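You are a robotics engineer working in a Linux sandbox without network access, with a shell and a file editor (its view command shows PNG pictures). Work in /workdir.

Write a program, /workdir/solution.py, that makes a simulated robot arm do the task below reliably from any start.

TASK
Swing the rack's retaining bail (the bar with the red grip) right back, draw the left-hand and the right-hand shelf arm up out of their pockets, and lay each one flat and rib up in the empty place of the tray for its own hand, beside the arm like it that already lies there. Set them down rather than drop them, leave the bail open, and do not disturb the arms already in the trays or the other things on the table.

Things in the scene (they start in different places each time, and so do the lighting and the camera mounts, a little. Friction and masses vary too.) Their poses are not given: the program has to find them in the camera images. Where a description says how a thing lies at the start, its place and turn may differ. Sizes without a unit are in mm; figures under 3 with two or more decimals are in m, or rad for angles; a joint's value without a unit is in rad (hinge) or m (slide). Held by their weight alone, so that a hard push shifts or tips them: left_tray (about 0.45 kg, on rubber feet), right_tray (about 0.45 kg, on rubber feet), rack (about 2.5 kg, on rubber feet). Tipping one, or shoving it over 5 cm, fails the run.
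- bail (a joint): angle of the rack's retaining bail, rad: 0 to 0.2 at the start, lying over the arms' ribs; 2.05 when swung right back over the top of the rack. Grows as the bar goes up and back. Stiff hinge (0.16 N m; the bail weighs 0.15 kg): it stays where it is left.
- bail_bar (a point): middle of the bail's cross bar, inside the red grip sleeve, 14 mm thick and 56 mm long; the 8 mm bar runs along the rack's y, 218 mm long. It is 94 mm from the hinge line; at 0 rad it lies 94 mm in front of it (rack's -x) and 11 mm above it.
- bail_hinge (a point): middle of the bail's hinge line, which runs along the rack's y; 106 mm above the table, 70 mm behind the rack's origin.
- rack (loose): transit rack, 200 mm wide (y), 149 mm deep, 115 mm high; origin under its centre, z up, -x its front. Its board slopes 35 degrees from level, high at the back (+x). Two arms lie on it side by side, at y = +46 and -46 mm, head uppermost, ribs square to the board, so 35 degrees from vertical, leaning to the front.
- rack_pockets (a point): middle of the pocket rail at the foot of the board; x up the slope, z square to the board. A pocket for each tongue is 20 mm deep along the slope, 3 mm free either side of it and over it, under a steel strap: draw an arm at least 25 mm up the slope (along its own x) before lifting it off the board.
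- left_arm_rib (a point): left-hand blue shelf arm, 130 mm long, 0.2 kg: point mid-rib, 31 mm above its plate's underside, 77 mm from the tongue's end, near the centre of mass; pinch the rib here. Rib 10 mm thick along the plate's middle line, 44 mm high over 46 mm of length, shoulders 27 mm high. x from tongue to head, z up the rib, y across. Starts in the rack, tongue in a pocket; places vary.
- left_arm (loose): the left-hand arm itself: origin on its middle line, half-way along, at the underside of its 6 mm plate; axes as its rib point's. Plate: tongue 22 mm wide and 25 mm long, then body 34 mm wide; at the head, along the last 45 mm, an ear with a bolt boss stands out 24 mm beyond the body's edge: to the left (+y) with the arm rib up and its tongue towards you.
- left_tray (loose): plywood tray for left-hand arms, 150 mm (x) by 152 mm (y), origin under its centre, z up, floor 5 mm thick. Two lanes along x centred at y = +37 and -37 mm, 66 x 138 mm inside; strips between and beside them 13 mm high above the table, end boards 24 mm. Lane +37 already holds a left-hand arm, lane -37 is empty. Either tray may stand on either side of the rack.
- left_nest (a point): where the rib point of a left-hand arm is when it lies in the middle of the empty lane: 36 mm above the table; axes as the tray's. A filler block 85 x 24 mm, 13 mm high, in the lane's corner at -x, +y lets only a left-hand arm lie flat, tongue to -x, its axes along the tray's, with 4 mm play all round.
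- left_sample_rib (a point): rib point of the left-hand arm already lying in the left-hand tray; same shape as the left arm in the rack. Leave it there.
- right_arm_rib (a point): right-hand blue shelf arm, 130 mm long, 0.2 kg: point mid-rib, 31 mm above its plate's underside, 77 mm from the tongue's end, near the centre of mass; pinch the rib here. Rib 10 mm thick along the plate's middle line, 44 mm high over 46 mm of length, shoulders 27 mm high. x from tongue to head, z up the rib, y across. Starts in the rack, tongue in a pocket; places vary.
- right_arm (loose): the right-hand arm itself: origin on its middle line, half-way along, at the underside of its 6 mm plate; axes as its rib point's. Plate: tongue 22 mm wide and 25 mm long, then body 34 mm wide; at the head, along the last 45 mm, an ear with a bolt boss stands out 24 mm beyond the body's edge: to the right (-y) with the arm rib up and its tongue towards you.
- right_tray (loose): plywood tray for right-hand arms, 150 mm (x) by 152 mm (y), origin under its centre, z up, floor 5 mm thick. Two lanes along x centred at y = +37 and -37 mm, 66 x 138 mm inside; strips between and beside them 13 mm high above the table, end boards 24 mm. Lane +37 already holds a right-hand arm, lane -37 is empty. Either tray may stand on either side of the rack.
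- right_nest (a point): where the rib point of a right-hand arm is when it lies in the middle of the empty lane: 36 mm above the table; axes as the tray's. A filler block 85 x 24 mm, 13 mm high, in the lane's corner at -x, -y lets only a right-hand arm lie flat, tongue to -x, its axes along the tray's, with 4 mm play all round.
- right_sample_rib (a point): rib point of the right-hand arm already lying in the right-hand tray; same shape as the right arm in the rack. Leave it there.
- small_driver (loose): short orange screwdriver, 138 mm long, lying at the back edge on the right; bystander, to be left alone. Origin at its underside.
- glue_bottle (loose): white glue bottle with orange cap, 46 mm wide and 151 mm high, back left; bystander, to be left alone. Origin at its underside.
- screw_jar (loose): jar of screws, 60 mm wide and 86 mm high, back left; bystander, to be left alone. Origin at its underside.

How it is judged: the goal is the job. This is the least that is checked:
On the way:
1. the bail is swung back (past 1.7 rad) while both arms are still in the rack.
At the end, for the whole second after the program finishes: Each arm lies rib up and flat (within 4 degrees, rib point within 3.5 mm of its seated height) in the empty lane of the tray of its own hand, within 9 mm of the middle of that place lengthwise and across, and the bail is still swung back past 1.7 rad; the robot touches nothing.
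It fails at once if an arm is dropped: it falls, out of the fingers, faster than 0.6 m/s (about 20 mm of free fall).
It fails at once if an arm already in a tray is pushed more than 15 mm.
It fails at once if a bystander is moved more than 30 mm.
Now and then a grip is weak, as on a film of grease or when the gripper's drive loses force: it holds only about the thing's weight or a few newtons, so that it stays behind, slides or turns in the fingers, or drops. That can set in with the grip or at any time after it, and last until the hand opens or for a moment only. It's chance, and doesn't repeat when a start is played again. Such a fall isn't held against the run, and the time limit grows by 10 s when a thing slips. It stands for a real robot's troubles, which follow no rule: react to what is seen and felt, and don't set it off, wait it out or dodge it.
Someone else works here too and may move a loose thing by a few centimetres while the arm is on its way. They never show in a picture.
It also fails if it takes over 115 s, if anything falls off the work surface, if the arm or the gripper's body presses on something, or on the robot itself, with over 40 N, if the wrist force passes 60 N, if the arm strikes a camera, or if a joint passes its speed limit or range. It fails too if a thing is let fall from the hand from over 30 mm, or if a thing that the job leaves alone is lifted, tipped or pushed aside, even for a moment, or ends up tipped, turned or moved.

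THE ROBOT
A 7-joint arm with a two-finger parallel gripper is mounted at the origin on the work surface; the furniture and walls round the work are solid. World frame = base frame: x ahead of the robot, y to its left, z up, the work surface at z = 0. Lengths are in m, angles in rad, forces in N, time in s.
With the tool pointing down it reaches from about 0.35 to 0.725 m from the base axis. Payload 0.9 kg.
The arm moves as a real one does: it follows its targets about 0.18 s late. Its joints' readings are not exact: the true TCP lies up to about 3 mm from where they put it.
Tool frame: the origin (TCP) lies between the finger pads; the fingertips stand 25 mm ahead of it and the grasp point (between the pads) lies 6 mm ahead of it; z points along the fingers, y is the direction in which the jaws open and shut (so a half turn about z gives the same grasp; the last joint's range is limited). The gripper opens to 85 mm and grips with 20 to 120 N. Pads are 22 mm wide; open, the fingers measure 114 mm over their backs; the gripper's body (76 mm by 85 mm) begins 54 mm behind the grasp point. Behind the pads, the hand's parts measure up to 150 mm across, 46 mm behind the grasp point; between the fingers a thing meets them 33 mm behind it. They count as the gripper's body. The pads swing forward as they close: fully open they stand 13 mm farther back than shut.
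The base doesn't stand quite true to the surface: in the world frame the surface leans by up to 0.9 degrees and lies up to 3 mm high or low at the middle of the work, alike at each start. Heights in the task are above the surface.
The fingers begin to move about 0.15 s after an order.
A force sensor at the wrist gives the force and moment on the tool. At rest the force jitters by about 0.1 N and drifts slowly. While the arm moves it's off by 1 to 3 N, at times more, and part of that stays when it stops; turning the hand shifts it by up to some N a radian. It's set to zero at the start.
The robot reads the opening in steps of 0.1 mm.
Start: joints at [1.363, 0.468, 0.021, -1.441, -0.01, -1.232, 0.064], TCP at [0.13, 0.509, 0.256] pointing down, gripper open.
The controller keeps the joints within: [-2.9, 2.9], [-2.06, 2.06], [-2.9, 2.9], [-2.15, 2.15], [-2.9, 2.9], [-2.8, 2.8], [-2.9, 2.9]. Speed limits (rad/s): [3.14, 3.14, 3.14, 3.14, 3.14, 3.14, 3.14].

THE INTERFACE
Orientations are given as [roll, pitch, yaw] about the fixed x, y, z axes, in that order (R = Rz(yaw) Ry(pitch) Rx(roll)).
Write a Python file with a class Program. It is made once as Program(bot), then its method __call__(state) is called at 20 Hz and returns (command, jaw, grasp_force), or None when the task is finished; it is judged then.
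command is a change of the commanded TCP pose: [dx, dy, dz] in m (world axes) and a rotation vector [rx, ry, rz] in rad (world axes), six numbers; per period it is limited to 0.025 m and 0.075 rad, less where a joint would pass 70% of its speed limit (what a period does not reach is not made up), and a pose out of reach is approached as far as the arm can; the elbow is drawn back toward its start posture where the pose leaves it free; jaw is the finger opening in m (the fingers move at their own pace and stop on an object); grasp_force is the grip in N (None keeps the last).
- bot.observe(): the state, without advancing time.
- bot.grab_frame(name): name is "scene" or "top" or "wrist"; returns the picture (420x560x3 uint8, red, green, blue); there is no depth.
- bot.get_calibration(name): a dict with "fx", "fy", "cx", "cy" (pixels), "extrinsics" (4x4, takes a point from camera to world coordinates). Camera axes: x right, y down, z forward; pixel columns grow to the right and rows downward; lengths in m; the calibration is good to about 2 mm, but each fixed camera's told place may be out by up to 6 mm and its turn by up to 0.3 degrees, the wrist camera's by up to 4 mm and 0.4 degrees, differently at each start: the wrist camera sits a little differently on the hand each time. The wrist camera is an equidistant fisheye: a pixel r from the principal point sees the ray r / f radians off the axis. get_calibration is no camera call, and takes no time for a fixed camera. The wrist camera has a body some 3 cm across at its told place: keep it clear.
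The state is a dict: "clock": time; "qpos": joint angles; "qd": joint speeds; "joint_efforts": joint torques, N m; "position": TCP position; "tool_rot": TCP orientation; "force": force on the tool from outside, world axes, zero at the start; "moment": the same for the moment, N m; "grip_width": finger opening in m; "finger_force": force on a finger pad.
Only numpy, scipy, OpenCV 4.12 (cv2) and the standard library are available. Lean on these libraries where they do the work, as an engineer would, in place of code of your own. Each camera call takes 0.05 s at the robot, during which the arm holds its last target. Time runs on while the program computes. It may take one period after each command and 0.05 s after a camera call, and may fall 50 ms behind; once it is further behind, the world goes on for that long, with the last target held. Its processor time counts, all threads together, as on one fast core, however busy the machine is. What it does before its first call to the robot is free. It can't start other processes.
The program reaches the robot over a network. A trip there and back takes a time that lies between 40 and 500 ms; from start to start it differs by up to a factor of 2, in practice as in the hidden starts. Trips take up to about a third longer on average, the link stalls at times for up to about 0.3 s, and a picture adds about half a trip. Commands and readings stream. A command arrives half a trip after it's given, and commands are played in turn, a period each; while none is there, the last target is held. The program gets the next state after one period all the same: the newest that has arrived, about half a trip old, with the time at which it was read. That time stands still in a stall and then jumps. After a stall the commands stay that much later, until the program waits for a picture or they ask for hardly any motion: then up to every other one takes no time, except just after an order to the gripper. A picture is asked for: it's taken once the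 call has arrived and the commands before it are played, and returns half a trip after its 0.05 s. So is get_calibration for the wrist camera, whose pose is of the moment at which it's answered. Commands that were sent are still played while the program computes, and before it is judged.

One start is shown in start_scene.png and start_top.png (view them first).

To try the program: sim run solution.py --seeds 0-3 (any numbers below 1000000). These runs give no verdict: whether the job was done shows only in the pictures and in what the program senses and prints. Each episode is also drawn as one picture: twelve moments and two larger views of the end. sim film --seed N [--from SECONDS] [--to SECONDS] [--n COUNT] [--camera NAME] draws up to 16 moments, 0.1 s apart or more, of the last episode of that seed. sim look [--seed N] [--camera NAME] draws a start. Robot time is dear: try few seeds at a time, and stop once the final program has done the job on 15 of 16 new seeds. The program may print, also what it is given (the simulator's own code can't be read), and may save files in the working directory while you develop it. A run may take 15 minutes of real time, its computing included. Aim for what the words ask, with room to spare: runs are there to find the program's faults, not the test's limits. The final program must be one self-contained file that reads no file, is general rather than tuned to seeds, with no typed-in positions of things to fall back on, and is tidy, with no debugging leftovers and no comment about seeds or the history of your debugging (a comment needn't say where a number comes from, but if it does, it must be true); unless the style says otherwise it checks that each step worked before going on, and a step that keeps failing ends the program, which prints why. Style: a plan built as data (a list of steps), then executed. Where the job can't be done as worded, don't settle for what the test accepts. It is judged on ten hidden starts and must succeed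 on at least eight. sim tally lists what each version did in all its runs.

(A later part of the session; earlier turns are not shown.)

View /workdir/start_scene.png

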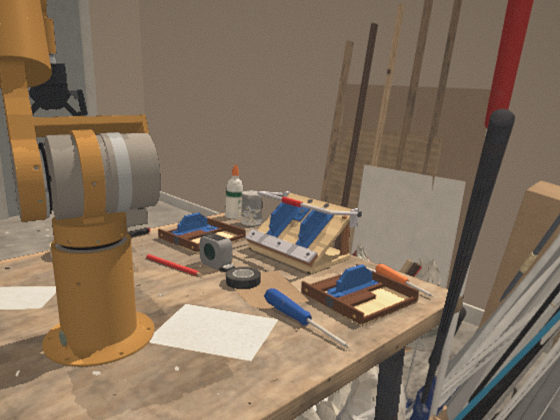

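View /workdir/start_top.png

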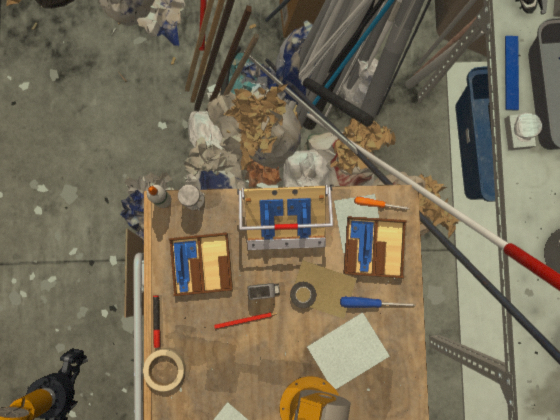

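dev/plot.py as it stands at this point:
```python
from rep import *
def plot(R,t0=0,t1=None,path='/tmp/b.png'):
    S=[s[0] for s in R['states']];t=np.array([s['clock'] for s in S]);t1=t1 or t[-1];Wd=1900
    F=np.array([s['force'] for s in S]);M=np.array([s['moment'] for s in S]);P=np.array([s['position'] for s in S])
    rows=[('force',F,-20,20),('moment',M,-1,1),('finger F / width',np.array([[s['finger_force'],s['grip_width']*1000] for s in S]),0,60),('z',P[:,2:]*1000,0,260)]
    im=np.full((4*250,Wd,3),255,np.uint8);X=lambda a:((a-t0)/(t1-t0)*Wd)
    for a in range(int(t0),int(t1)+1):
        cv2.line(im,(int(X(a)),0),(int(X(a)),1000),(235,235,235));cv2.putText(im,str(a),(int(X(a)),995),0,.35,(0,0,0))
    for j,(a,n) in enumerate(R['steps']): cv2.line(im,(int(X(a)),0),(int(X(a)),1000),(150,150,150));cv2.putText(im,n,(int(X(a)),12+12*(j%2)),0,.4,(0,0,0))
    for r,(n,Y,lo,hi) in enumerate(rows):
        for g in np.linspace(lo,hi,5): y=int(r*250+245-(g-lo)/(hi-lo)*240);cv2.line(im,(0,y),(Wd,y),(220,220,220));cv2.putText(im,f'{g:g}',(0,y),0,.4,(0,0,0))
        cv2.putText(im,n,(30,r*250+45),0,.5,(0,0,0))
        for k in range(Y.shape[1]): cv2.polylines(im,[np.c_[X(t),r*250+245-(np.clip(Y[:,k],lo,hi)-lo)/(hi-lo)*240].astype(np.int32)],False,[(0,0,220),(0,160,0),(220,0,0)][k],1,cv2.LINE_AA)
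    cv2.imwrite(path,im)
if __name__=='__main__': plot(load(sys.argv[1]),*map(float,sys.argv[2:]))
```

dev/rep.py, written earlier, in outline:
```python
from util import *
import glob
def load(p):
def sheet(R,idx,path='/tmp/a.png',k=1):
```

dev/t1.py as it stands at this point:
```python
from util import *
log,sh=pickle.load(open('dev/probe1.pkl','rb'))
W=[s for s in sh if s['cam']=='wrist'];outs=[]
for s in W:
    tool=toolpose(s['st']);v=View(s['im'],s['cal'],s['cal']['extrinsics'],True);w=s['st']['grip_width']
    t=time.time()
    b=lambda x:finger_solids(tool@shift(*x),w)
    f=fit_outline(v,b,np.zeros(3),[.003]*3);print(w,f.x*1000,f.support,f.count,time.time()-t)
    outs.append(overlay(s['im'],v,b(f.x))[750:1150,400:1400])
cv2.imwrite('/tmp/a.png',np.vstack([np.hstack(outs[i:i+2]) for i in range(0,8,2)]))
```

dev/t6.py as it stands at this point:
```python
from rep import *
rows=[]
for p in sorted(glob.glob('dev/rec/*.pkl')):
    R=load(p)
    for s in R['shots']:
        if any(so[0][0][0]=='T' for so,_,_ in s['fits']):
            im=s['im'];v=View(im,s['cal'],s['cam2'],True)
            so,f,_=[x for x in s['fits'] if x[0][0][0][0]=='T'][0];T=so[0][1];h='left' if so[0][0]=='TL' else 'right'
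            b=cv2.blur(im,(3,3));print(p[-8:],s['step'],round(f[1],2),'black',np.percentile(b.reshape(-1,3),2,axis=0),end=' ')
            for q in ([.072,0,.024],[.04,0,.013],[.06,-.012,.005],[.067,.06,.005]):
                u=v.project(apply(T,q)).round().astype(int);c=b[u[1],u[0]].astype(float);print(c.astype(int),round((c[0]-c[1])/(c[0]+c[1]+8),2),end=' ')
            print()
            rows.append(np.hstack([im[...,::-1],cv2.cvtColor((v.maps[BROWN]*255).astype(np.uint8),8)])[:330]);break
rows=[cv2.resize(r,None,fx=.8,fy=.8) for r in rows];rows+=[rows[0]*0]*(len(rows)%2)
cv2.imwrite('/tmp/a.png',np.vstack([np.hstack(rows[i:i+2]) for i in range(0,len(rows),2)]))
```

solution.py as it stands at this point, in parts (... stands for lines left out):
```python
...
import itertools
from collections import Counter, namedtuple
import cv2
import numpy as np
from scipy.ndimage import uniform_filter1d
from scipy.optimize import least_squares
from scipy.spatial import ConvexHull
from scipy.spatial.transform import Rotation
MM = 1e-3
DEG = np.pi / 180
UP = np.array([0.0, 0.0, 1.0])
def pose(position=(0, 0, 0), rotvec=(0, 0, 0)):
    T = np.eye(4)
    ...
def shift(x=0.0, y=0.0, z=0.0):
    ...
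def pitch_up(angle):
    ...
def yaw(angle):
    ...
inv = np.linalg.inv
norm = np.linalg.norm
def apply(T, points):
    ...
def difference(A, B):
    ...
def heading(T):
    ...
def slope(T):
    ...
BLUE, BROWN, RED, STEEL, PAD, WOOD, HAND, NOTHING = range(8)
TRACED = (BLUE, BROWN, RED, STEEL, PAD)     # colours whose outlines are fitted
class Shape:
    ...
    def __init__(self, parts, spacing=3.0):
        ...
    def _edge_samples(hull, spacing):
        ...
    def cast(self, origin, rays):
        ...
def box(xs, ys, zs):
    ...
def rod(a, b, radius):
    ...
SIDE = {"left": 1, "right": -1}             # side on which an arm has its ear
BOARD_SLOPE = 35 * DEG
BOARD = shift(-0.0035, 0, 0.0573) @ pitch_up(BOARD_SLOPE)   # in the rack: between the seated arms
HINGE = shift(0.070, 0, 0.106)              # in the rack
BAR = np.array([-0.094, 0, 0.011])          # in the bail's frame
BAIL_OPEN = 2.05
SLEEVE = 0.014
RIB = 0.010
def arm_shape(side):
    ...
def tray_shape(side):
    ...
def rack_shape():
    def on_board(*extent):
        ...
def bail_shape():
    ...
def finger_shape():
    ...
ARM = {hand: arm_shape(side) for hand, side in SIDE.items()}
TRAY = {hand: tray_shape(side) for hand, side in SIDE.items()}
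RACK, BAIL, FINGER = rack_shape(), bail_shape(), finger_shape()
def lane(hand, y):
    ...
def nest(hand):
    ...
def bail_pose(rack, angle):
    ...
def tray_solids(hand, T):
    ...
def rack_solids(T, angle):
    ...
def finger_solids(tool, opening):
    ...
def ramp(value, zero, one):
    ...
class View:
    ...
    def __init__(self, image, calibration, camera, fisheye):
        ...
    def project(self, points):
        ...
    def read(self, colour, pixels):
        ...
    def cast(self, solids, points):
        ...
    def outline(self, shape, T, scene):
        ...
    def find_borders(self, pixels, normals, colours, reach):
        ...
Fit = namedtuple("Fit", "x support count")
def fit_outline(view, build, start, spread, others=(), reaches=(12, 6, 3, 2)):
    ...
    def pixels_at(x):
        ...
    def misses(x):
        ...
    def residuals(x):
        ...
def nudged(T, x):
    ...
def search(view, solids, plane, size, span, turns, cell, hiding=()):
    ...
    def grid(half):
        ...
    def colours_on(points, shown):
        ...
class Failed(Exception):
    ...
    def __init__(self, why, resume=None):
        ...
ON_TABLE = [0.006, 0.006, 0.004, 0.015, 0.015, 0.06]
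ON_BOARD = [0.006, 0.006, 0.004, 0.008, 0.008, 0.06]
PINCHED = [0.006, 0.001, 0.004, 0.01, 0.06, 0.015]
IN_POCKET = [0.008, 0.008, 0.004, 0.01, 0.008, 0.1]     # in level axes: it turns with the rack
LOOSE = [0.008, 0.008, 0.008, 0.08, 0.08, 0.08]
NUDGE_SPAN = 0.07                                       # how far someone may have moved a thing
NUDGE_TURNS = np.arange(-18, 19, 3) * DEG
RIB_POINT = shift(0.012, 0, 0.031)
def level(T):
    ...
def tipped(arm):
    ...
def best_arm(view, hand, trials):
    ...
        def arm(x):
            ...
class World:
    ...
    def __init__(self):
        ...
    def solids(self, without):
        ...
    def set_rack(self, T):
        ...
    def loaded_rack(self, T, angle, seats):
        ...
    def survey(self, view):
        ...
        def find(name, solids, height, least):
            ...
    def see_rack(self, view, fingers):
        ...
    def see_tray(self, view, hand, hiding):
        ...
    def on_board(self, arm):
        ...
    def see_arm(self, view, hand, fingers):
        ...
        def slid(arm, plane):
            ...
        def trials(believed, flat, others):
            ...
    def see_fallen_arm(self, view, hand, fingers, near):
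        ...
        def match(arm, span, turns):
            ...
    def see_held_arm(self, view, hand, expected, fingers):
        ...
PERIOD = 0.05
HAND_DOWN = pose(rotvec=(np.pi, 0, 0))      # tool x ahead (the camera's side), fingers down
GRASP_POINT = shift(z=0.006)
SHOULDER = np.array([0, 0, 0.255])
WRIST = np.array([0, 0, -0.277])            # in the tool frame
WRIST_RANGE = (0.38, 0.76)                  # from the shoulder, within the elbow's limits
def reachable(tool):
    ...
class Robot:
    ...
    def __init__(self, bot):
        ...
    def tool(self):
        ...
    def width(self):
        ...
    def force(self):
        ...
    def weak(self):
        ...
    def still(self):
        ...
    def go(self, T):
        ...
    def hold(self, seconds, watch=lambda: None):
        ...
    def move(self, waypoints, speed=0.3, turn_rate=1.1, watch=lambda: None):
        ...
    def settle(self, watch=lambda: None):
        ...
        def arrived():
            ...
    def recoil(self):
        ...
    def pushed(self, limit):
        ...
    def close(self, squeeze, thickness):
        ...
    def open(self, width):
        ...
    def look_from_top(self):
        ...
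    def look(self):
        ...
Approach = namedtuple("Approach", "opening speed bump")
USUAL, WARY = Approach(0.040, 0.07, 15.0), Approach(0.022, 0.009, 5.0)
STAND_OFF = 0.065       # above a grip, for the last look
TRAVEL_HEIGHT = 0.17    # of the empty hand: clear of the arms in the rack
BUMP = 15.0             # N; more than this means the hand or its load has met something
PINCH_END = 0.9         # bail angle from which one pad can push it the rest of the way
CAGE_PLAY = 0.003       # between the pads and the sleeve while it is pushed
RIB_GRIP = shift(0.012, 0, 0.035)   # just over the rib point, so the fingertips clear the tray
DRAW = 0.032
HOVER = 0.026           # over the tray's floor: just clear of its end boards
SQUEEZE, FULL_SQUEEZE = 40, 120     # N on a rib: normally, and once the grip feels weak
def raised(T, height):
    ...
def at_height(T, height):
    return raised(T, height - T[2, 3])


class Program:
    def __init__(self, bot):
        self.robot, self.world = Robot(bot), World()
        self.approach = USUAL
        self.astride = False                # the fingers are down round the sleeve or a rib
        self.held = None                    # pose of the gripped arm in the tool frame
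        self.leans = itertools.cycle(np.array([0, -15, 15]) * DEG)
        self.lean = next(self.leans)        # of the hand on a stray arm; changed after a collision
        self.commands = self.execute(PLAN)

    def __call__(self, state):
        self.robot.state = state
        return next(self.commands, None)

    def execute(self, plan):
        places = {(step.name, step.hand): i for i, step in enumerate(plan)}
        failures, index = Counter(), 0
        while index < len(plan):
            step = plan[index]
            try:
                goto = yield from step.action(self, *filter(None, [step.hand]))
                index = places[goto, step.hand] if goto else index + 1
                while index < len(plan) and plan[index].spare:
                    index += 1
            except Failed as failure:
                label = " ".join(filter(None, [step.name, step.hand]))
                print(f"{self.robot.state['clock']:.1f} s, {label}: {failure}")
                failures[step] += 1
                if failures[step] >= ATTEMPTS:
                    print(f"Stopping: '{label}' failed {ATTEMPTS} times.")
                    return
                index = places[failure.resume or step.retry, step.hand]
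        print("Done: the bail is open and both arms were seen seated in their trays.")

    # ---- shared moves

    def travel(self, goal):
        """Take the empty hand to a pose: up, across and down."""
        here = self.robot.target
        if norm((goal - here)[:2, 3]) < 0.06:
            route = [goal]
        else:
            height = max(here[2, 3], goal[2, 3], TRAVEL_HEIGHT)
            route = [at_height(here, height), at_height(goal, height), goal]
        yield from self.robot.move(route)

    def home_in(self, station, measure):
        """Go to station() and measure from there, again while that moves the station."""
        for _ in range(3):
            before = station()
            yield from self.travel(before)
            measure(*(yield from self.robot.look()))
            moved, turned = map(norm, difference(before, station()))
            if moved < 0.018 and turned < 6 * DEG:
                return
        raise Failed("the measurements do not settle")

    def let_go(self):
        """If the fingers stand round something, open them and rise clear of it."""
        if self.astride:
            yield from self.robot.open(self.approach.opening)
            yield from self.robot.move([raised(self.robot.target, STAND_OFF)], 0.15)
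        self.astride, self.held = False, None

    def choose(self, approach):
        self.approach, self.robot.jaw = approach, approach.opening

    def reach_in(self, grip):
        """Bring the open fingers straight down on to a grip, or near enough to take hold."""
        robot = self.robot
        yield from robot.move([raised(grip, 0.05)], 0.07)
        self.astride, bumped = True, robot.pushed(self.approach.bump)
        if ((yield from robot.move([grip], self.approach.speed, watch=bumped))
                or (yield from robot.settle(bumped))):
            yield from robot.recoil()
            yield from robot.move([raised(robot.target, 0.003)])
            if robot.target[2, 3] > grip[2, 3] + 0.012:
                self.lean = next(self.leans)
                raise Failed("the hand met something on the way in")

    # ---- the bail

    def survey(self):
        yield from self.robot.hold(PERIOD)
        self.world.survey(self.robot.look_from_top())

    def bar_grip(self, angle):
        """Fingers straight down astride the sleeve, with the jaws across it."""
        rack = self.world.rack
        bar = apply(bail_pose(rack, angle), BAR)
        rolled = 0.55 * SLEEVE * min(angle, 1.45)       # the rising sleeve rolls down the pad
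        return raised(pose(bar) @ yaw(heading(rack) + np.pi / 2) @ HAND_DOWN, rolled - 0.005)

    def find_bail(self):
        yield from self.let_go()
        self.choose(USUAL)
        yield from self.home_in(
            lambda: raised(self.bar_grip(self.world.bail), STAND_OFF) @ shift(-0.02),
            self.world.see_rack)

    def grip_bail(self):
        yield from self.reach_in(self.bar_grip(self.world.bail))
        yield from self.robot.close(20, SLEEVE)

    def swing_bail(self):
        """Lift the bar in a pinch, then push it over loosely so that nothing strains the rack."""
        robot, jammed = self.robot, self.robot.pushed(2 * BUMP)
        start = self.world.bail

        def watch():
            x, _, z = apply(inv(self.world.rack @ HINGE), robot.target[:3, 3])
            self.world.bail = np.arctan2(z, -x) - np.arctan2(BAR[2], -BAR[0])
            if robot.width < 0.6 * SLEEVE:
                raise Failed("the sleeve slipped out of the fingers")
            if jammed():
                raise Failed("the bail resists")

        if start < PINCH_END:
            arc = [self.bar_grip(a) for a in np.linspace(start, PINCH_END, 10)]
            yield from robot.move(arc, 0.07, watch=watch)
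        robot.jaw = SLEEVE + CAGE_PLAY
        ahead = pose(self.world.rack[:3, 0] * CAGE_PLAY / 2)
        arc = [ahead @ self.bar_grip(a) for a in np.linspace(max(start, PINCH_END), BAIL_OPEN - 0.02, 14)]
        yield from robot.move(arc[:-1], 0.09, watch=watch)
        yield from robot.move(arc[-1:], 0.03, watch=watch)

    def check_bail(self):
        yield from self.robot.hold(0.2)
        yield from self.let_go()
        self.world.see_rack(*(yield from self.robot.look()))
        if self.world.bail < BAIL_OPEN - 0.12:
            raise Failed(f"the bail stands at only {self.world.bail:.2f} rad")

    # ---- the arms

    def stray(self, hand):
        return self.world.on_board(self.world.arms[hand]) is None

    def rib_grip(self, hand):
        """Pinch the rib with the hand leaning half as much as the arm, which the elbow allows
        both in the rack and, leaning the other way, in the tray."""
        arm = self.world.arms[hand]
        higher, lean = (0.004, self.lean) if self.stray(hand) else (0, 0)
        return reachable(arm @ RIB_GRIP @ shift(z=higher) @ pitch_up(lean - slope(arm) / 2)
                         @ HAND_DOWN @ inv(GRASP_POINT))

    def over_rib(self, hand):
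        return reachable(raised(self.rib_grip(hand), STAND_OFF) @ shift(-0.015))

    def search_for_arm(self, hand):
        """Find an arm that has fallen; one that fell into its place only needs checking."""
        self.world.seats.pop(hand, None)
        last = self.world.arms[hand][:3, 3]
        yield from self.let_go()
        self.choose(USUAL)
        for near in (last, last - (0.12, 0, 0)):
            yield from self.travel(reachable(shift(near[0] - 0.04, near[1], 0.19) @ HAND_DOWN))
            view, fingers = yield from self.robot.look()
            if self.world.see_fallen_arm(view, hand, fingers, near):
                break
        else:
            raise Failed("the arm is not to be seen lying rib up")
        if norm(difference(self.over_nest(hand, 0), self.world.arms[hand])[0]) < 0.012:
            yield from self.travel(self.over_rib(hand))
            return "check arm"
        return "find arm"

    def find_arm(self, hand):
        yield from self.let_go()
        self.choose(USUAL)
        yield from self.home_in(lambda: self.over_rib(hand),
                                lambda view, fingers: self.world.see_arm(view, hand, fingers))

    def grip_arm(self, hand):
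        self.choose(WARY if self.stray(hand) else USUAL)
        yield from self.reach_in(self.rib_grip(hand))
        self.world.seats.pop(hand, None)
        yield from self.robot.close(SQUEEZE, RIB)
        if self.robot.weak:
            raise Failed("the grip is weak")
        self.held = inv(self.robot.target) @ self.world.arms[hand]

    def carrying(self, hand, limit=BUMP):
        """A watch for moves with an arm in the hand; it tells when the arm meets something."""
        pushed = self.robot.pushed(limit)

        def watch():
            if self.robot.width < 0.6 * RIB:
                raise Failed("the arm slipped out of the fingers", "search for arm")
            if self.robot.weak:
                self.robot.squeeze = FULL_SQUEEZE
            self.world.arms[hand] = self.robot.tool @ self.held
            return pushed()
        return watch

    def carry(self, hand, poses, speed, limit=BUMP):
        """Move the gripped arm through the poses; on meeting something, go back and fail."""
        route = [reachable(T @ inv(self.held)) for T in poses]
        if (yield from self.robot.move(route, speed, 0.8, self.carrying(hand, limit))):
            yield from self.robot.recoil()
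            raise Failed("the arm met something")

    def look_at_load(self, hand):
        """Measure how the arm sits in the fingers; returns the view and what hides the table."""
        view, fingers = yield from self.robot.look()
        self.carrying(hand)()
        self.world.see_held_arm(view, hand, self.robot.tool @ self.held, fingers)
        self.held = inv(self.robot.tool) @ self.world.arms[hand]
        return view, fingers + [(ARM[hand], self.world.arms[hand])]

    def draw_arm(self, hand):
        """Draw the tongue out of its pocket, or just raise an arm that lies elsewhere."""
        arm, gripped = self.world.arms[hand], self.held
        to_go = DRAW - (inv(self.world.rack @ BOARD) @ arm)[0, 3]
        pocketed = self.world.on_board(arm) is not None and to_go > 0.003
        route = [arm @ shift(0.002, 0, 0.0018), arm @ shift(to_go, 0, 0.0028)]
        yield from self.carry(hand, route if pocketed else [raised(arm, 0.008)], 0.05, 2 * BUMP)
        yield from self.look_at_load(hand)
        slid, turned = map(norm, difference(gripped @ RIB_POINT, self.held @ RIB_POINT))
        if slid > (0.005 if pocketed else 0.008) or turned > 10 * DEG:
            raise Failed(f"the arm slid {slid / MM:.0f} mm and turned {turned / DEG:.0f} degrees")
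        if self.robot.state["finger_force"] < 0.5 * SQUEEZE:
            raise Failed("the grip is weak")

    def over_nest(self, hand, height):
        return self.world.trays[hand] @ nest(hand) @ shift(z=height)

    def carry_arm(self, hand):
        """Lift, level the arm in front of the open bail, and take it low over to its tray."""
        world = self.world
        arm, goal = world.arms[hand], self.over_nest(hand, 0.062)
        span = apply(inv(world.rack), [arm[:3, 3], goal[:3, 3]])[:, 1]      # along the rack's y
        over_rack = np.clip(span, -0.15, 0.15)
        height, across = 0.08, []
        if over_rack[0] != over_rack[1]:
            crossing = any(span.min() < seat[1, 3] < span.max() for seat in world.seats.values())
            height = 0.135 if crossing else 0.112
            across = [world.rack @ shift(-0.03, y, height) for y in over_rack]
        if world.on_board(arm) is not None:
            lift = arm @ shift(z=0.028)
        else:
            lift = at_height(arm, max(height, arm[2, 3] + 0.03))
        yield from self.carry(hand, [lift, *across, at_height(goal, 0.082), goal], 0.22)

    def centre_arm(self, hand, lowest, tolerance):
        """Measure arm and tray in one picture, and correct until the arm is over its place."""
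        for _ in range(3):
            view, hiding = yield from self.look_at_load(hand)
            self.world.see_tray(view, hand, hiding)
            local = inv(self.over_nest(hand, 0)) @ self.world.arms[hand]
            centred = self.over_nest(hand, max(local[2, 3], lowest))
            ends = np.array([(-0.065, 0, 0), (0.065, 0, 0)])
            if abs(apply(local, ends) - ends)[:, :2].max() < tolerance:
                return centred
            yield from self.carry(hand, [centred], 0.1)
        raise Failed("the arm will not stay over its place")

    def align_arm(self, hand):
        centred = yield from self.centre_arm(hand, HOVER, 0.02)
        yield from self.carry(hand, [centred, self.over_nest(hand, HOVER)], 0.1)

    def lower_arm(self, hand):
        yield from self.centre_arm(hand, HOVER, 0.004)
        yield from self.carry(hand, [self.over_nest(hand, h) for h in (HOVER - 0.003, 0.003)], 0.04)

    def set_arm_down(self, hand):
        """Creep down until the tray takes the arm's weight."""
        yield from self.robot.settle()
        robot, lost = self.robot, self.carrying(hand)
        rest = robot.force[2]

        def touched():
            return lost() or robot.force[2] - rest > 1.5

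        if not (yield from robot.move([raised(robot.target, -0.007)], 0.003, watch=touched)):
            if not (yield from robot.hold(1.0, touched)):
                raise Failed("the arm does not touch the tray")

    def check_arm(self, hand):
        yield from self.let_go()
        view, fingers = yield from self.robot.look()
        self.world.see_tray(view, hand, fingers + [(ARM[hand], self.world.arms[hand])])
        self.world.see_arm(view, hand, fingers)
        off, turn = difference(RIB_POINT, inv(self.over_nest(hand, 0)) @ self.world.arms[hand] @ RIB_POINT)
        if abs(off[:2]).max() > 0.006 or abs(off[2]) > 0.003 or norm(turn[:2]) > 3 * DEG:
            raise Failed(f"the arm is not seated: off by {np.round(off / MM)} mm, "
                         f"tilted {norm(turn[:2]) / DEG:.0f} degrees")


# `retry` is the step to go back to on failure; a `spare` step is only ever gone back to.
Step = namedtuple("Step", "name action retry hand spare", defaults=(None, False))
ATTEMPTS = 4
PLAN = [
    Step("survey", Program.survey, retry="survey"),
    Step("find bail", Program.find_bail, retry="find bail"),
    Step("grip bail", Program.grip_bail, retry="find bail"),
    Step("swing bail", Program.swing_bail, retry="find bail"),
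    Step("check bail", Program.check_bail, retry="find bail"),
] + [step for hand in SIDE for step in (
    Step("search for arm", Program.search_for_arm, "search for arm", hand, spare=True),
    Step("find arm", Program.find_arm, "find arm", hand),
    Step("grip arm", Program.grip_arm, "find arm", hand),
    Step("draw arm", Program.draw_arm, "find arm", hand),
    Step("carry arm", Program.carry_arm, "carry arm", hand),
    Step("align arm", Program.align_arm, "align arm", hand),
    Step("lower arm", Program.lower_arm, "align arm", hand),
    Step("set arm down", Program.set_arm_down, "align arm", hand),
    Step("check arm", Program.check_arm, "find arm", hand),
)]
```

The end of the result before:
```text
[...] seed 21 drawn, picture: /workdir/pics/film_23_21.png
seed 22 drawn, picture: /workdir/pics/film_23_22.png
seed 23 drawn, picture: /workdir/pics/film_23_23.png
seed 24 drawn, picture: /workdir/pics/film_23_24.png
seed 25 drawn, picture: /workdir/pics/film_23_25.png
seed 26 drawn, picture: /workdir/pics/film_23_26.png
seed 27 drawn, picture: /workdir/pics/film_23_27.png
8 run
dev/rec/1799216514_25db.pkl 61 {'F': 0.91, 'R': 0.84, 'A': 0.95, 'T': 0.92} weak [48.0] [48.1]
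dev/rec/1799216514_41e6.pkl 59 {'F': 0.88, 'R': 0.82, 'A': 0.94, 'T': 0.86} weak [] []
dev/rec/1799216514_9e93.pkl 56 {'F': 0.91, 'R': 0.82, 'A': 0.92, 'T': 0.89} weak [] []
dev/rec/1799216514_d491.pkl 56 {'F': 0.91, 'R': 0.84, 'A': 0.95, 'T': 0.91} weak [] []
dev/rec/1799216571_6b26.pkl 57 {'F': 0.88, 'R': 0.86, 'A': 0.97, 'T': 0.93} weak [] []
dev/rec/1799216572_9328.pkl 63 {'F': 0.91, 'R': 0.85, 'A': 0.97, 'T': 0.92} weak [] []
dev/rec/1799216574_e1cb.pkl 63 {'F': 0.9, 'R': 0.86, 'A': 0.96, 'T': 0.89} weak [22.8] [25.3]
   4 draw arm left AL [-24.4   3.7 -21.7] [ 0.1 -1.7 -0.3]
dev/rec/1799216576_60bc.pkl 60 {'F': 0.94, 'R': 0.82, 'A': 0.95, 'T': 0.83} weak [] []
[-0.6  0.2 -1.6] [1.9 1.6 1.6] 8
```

```bash
cd /workdir && cat > dev/ends.py <<'E'
import sys,glob,cv2,numpy as np
o=[]
for p in sys.argv[1:]:
    im=cv2.imread(p);top=cv2.resize(im[675+150:675+340,600+130:600+480],None,fx=1.75,fy=1.75,interpolation=cv2.INTER_CUBIC);w=cv2.resize(im[675+60:675+392,110:450],(340,top.shape[0]))
    a=np.hstack([w,top]);cv2.putText(a,p.split('_')[-1][:-4],(5,20),0,.7,(0,255,255),2);o.append(a)
o+=[o[0]*0]*(len(o)%2)
cv2.imwrite('/tmp/a.png',np.vstack([np.hstack(o[i:i+2]) for i in range(0,len(o),2)]))
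E
python3 dev/ends.py pics/film_23_2?.png; python3 dev/plot.py dev/rec/*25db.pkl; cat > dev/marg.py <<'E'
from rep import *
np.set_printoptions(precision=1)
for p in sorted(glob.glob('dev/rec/*.pkl'))[int(sys.argv[1]):]:
    R=load(p);o=''
    for s in R['shots']:
        d={so[0][0]:so for so,f,_ in sorted(s['fits'],key=lambda x:x[1][1])}
        if s['step'].startswith('check arm'):
            k=s['step'].split()[-1];K=k[0].upper();o+=str(show(inv(d['T'+K][0][1]@nest(k)@shift(.012,0,.031))@d['A'+K][0][1]@shift(.012,0,.031)))
        if s['step'].startswith('check bail'):
            so=d['RACK'];M=inv(so[0][1])@so[1][1];o+=f"{-np.arctan2(M[2,0],M[0,0]):.3f} rack moved {difference(s['world']['rack'],so[0][1])[0]*1000} "
    q=np.array([s[0]['qpos'] for s in R['states']]);print(p[-8:],o,q[:,3].min().round(2),abs(q[:,6]).max().round(2))
E
python3 dev/marg.py -8; sim tally | tail -3
```

View /tmp/a.png

View /tmp/b.png

```text
25db.pkl 2.033 rack moved [-1.1  1.1  0.5] [ 2.1 -0.  -1.1 -0.2  0.1 -0.2][ 1.7 -1.7  0.2  1.9 -0.6 -0.4] -2.07 1.45
41e6.pkl 2.052 rack moved [-2.1  0.2  2.1] [ 1.9 -2.2 -0.4  1.4  0.5 -0.8][ 2.8 -1.3  0.5  1.7 -0.6 -0.8] -2.02 1.45
9e93.pkl 2.029 rack moved [-1.1  0.7 -0.4] [ 2.1 -1.8 -0.8  1.6  0.8 -0.1][ 2.  -0.8  0.6  2.2 -0.7 -0.4] -2.08 1.52
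d491.pkl 2.047 rack moved [-1.1  0.3  1. ] [ 1.7 -0.6 -0.8 -0.   0.2 -0.3][ 1.8 -0.5 -0.2  1.9 -0.6 -0.2] -2.02 1.34
6b26.pkl 2.050 rack moved [-1.2  1.2  0.8] [ 2.   0.4 -0.5 -0.1  0.1 -0.1][ 1.5 -0.7 -0.4  1.7 -0.3 -0.7] -2.04 1.37
9328.pkl 2.051 rack moved [-1.5  0.1  1.5] [ 2.3  0.4 -0.4 -0.1  0.  -0.3][ 1.  -1.8 -0.3  0.1 -0.  -0.4] -2.04 1.56
e1cb.pkl 2.045 rack moved [-1.6  1.2  0.4] [ 1.8 -1.1 -0.9  1.5  0.8 -0.5][ 2.4 -0.1  1.1  2.1 -0.8  0. ] -2.08 1.29
60bc.pkl 2.023 rack moved [-1.   0.8 -0.8] [ 2.6 -0.9 -1.2  1.5  0.5 -0.2][ 1.7 -0.7 -0.9  1.3 -0.1 -0.2] -2.06 1.55
version 6, dev/dbg.py: 4 runs, on seeds 12-15; peak wrist force 25 N, highest fall 56 mm, largest shift of a thing to be left alone 3 mm
version 7, dev/dbg.py: 8 runs, on seeds 20-27; peak wrist force 17 N, highest fall 0 mm, largest shift of a thing to be left alone 1 mm
The program as it stands hasn't run.
```

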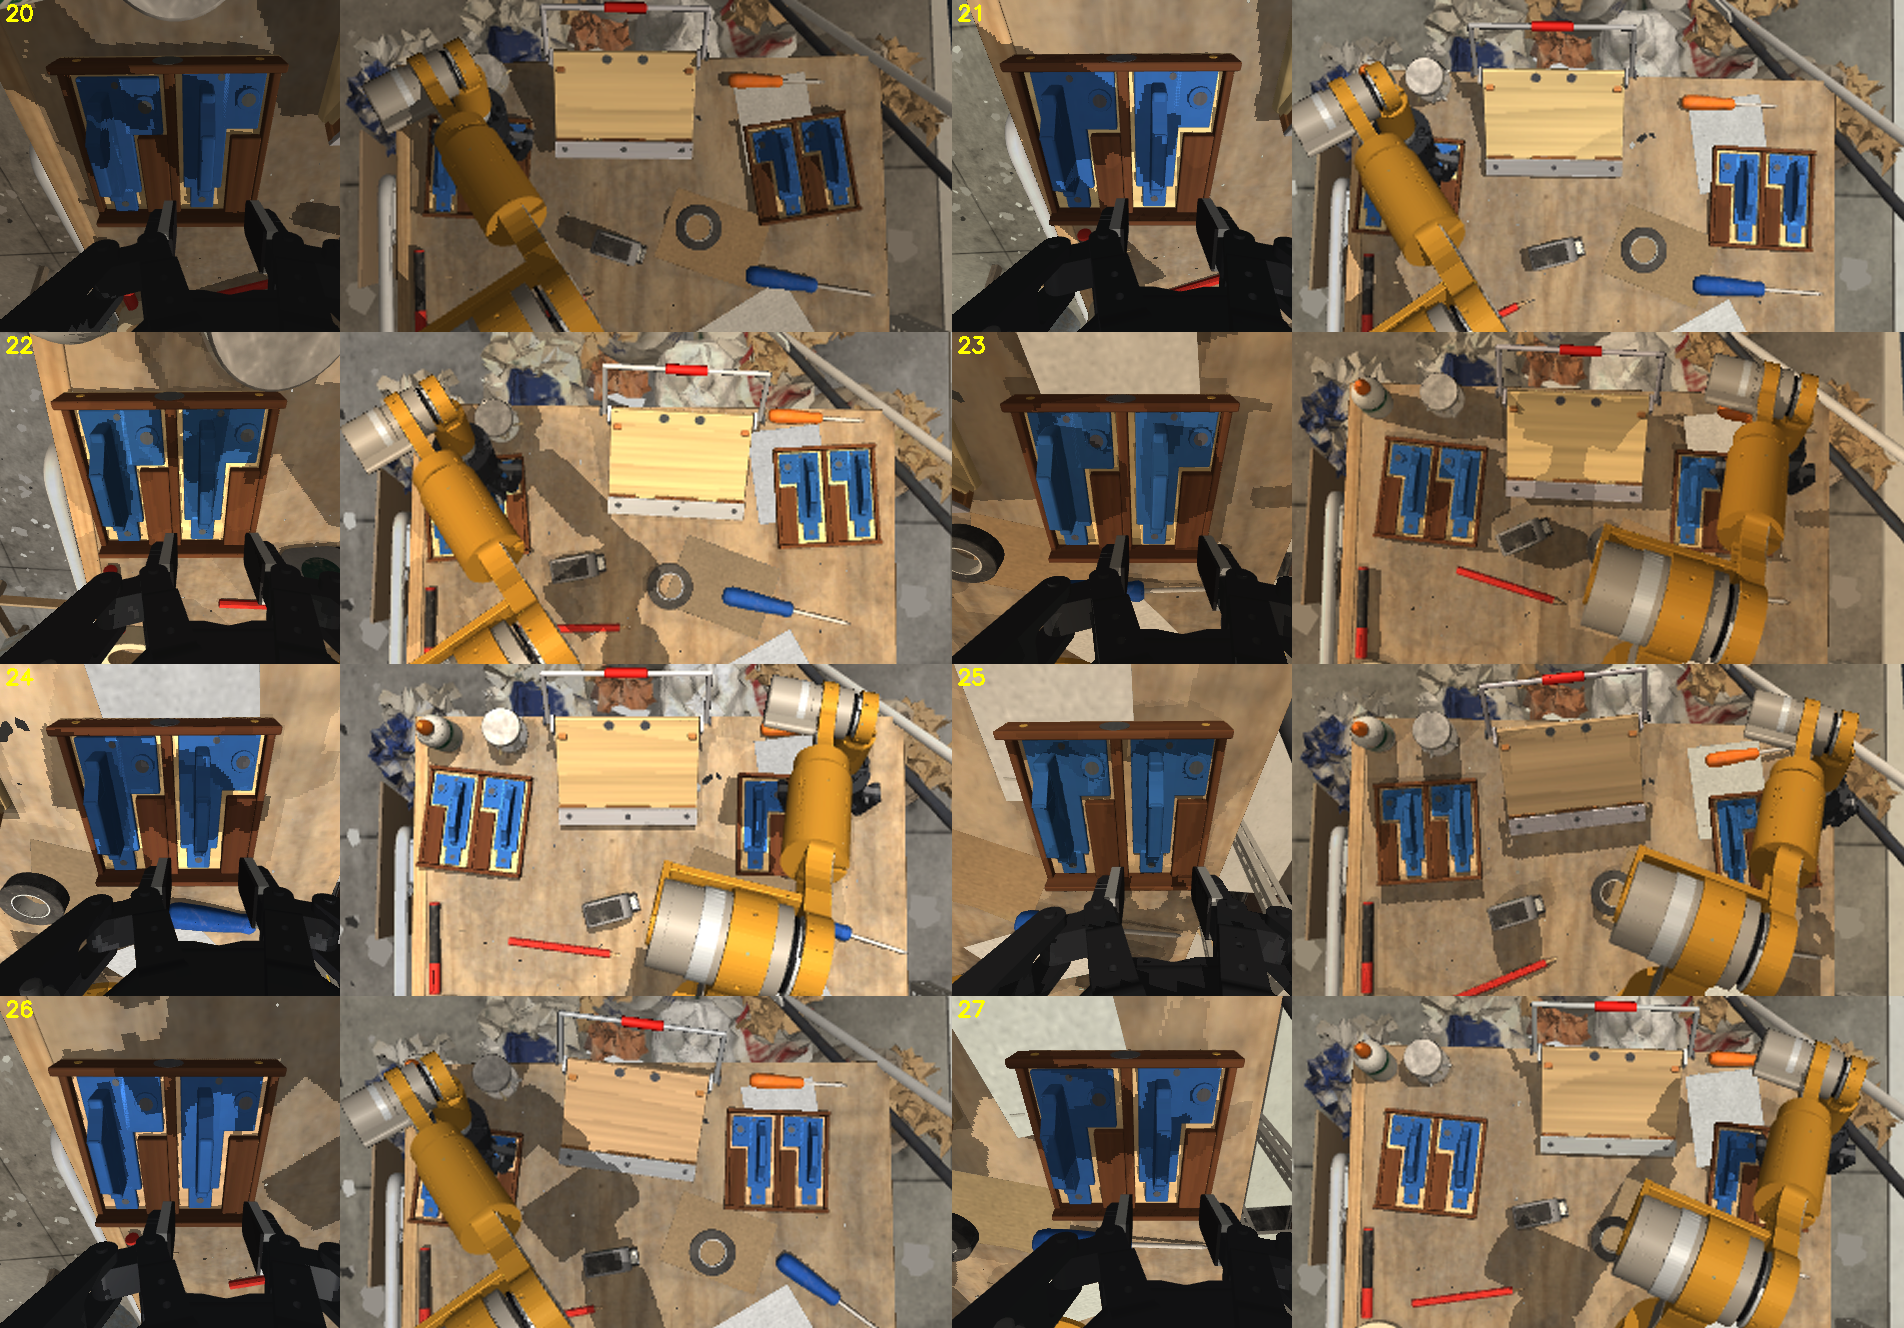

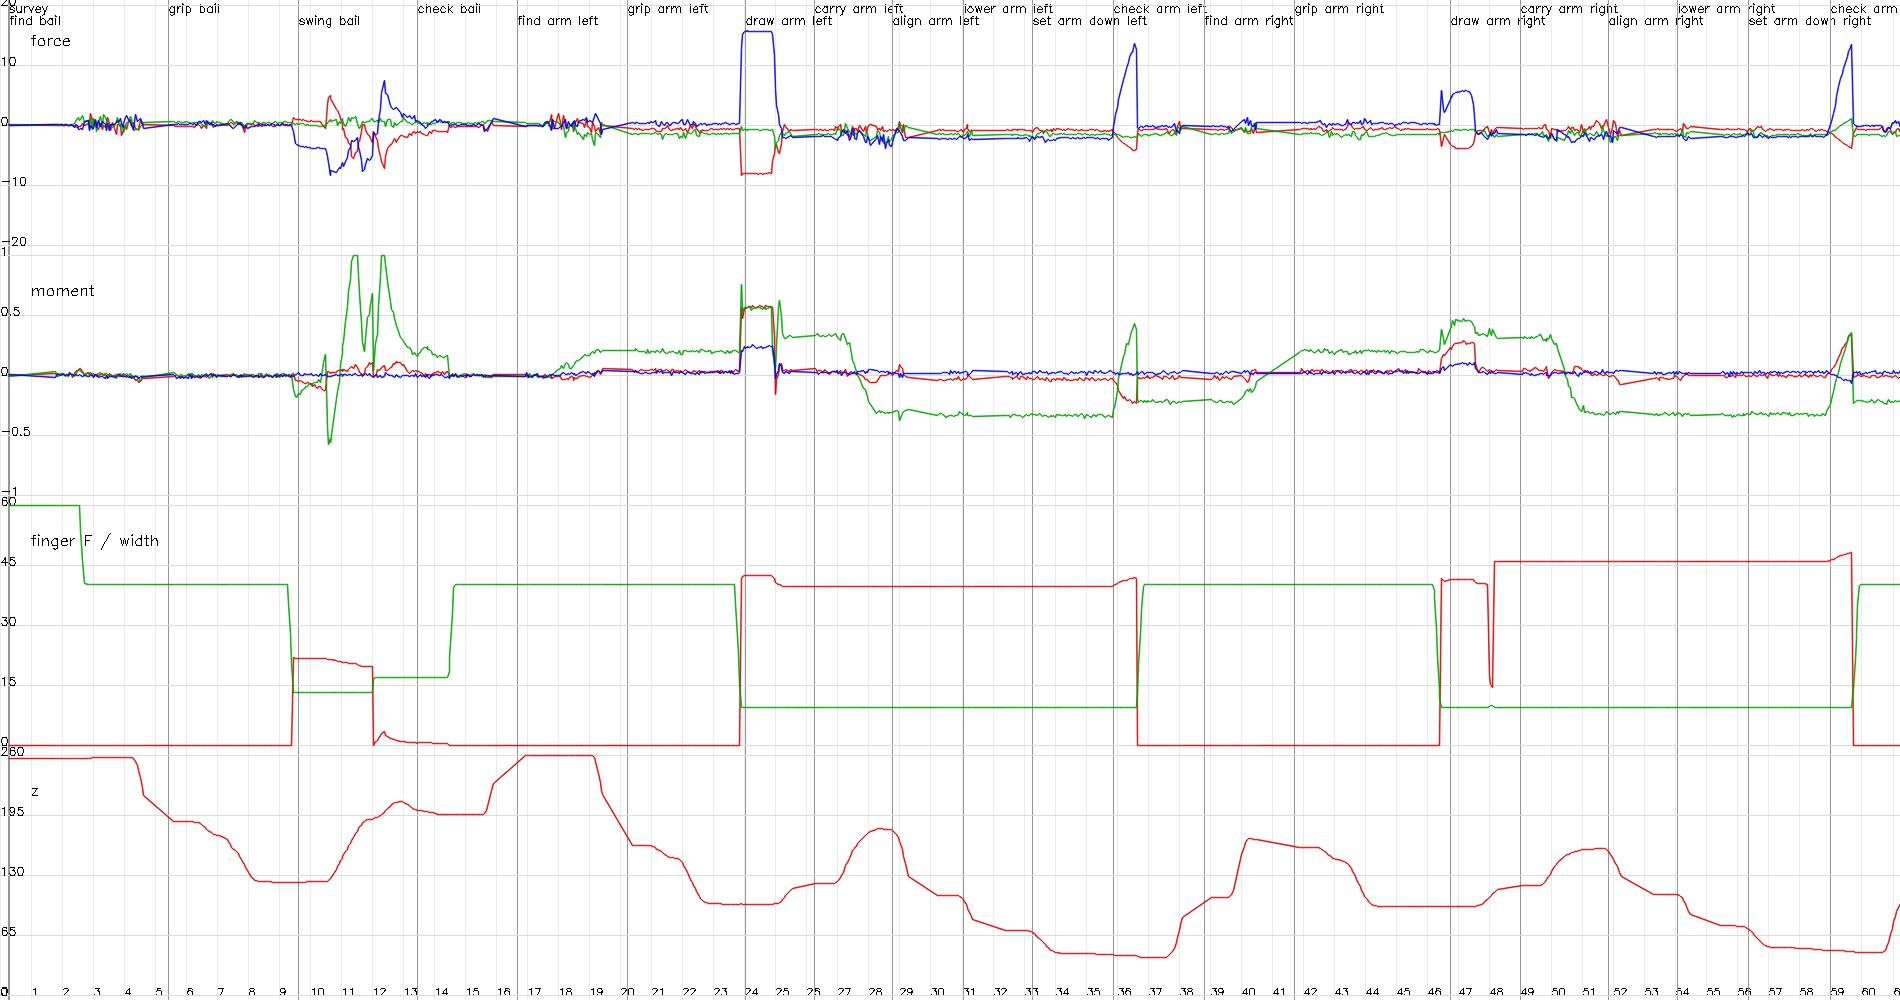

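```bash
cd /workdir && cat > dev/t8.py <<'E'
import sys;sys.path.insert(0,'/workdir')
from rep import load,show,toolpose,time,glob
import solution as S
from solution import *
np.set_printoptions(precision=2)
D=[];C=[]
for p in sorted(glob.glob('dev/rec/*.pkl'))[-8:]:
    R=load(p)
    for s in R['shots']:
        if not s['fisheye']: continue
        d={so[0][0]:(so[0][1],f) for so,f,_ in sorted(s['fits'],key=lambda x:x[1][1])};h=s['step'].split()[-1];K=h[0].upper()
        v=View(s['im'],s['cal'],s.get('cam2',s['cam']),True);fs=finger_solids(toolpose(s['st']),s['st']['grip_width'])
        if s['step'].startswith('draw'): D.append((v,fs,h,d['A'+K][0]))
        if s['step'].startswith('check arm'): C.append((v,fs,h,d['A'+K][0],d['T'+K][0]))
def cbox(xs,ys,zs,c):
    B=box(xs,ys,zs);m=B.mean(0);sg=np.sign(B-m)
    return np.vstack([B-sg*c*(1-np.eye(3)[k]) for k in range(3)]) if c else B
def shape(side,c,g=0,ex=20):
    rib = [(-28, 27), (-11, 44), (35, 44), (52, 27), (12, 6)]
    return Shape([(BLUE, cbox((-65+g, -38), (-11+g, 11-g), (0, 6),c)),(BLUE, cbox((-40+g, 65-g), (-17+g, 17-g), (0, 6),c)),(BLUE, cbox((ex+g, 65-g), (12 * side, (41-g) * side), (0, 6),c)),(BLUE, cbox((-33, 57), (-5, 5), (3, 27),c)),(BLUE, [(x, y, z) for x, z in rib for y in (-5, 5)])])
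for c,g,ex in ((0,0,20),(.4,0,20),(.7,0,20),(1,0,20),(1.3,0,20),(0,.3,20),(.7,.3,20),(.7,-.3,20)):
    for h in SIDE: ARM[h]=shape(SIDE[h],c,g,ex)
    a=[];b=[];e=[]
    for v,fs,h,A in D:
        sup,T=best_arm(v,h,[(A@RIB_POINT@pitch_up(-.025)@inv(RIB_POINT),PINCHED,fs)]);a.append([slope(T)/DEG,sup])
    for v,fs,h,A,T in C:
        sup,X=best_arm(v,h,[(T@nest(h),LOOSE,fs+tray_solids(h,T))]);b.append(np.r_[show(inv(T@nest(h)@RIB_POINT)@X@RIB_POINT)*[1,SIDE[h],1,SIDE[h],1,SIDE[h]],sup])
    print(c,g,ex,np.mean(a,0),np.std(a,0)[0].round(2),np.mean(b,0),np.std(b,0))
E
python3 dev/t8.py; python3 dev/plot.py dev/rec/*e1cb.pkl 19 34
```

View /tmp/b.png

```text
0 0 20 [36.98  1.  ] 0.19 [ 1.9   0.16 -0.41 -0.49 -0.04  0.04  0.99] [0.38 1.1  0.5  1.22 0.47 0.42 0.01]
0.4 0 20 [36.39  1.  ] 0.21 [ 1.91  0.13 -0.11 -0.39  0.04  0.05  0.99] [0.41 1.11 0.44 1.23 0.44 0.42 0.01]
0.7 0 20 [35.94  1.  ] 0.23 [ 1.92  0.13  0.23 -0.38  0.04  0.03  1.  ] [0.41 1.11 0.44 1.2  0.45 0.41 0.01]
1 0 20 [35.5  1. ] 0.24 [ 1.93  0.12  0.56 -0.36  0.04  0.03  1.  ] [0.41 1.07 0.44 1.1  0.43 0.4  0.01]
1.3 0 20 [35.1  1. ] 0.25 [ 1.94  0.11  0.86 -0.33  0.05  0.03  1.  ] [0.41 1.09 0.42 1.12 0.42 0.4  0.01]
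0 0.3 20 [36.78  1.  ] 0.22 [ 2.05  0.2   0.3  -0.59 -0.34 -0.01  0.99] [0.43 1.04 0.48 1.18 0.45 0.38 0.01]
0.7 0.3 20 [35.73  1.  ] 0.24 [ 2.09  0.1   0.87 -0.37 -0.22 -0.    0.99] [0.42 1.   0.4  0.99 0.4  0.39 0.01]
0.7 -0.3 20 [36.14  1.  ] 0.2 [ 1.7   0.12 -0.75 -0.29  0.43  0.09  1.  ] [0.4  1.15 0.41 1.17 0.43 0.45 0.  ]
```

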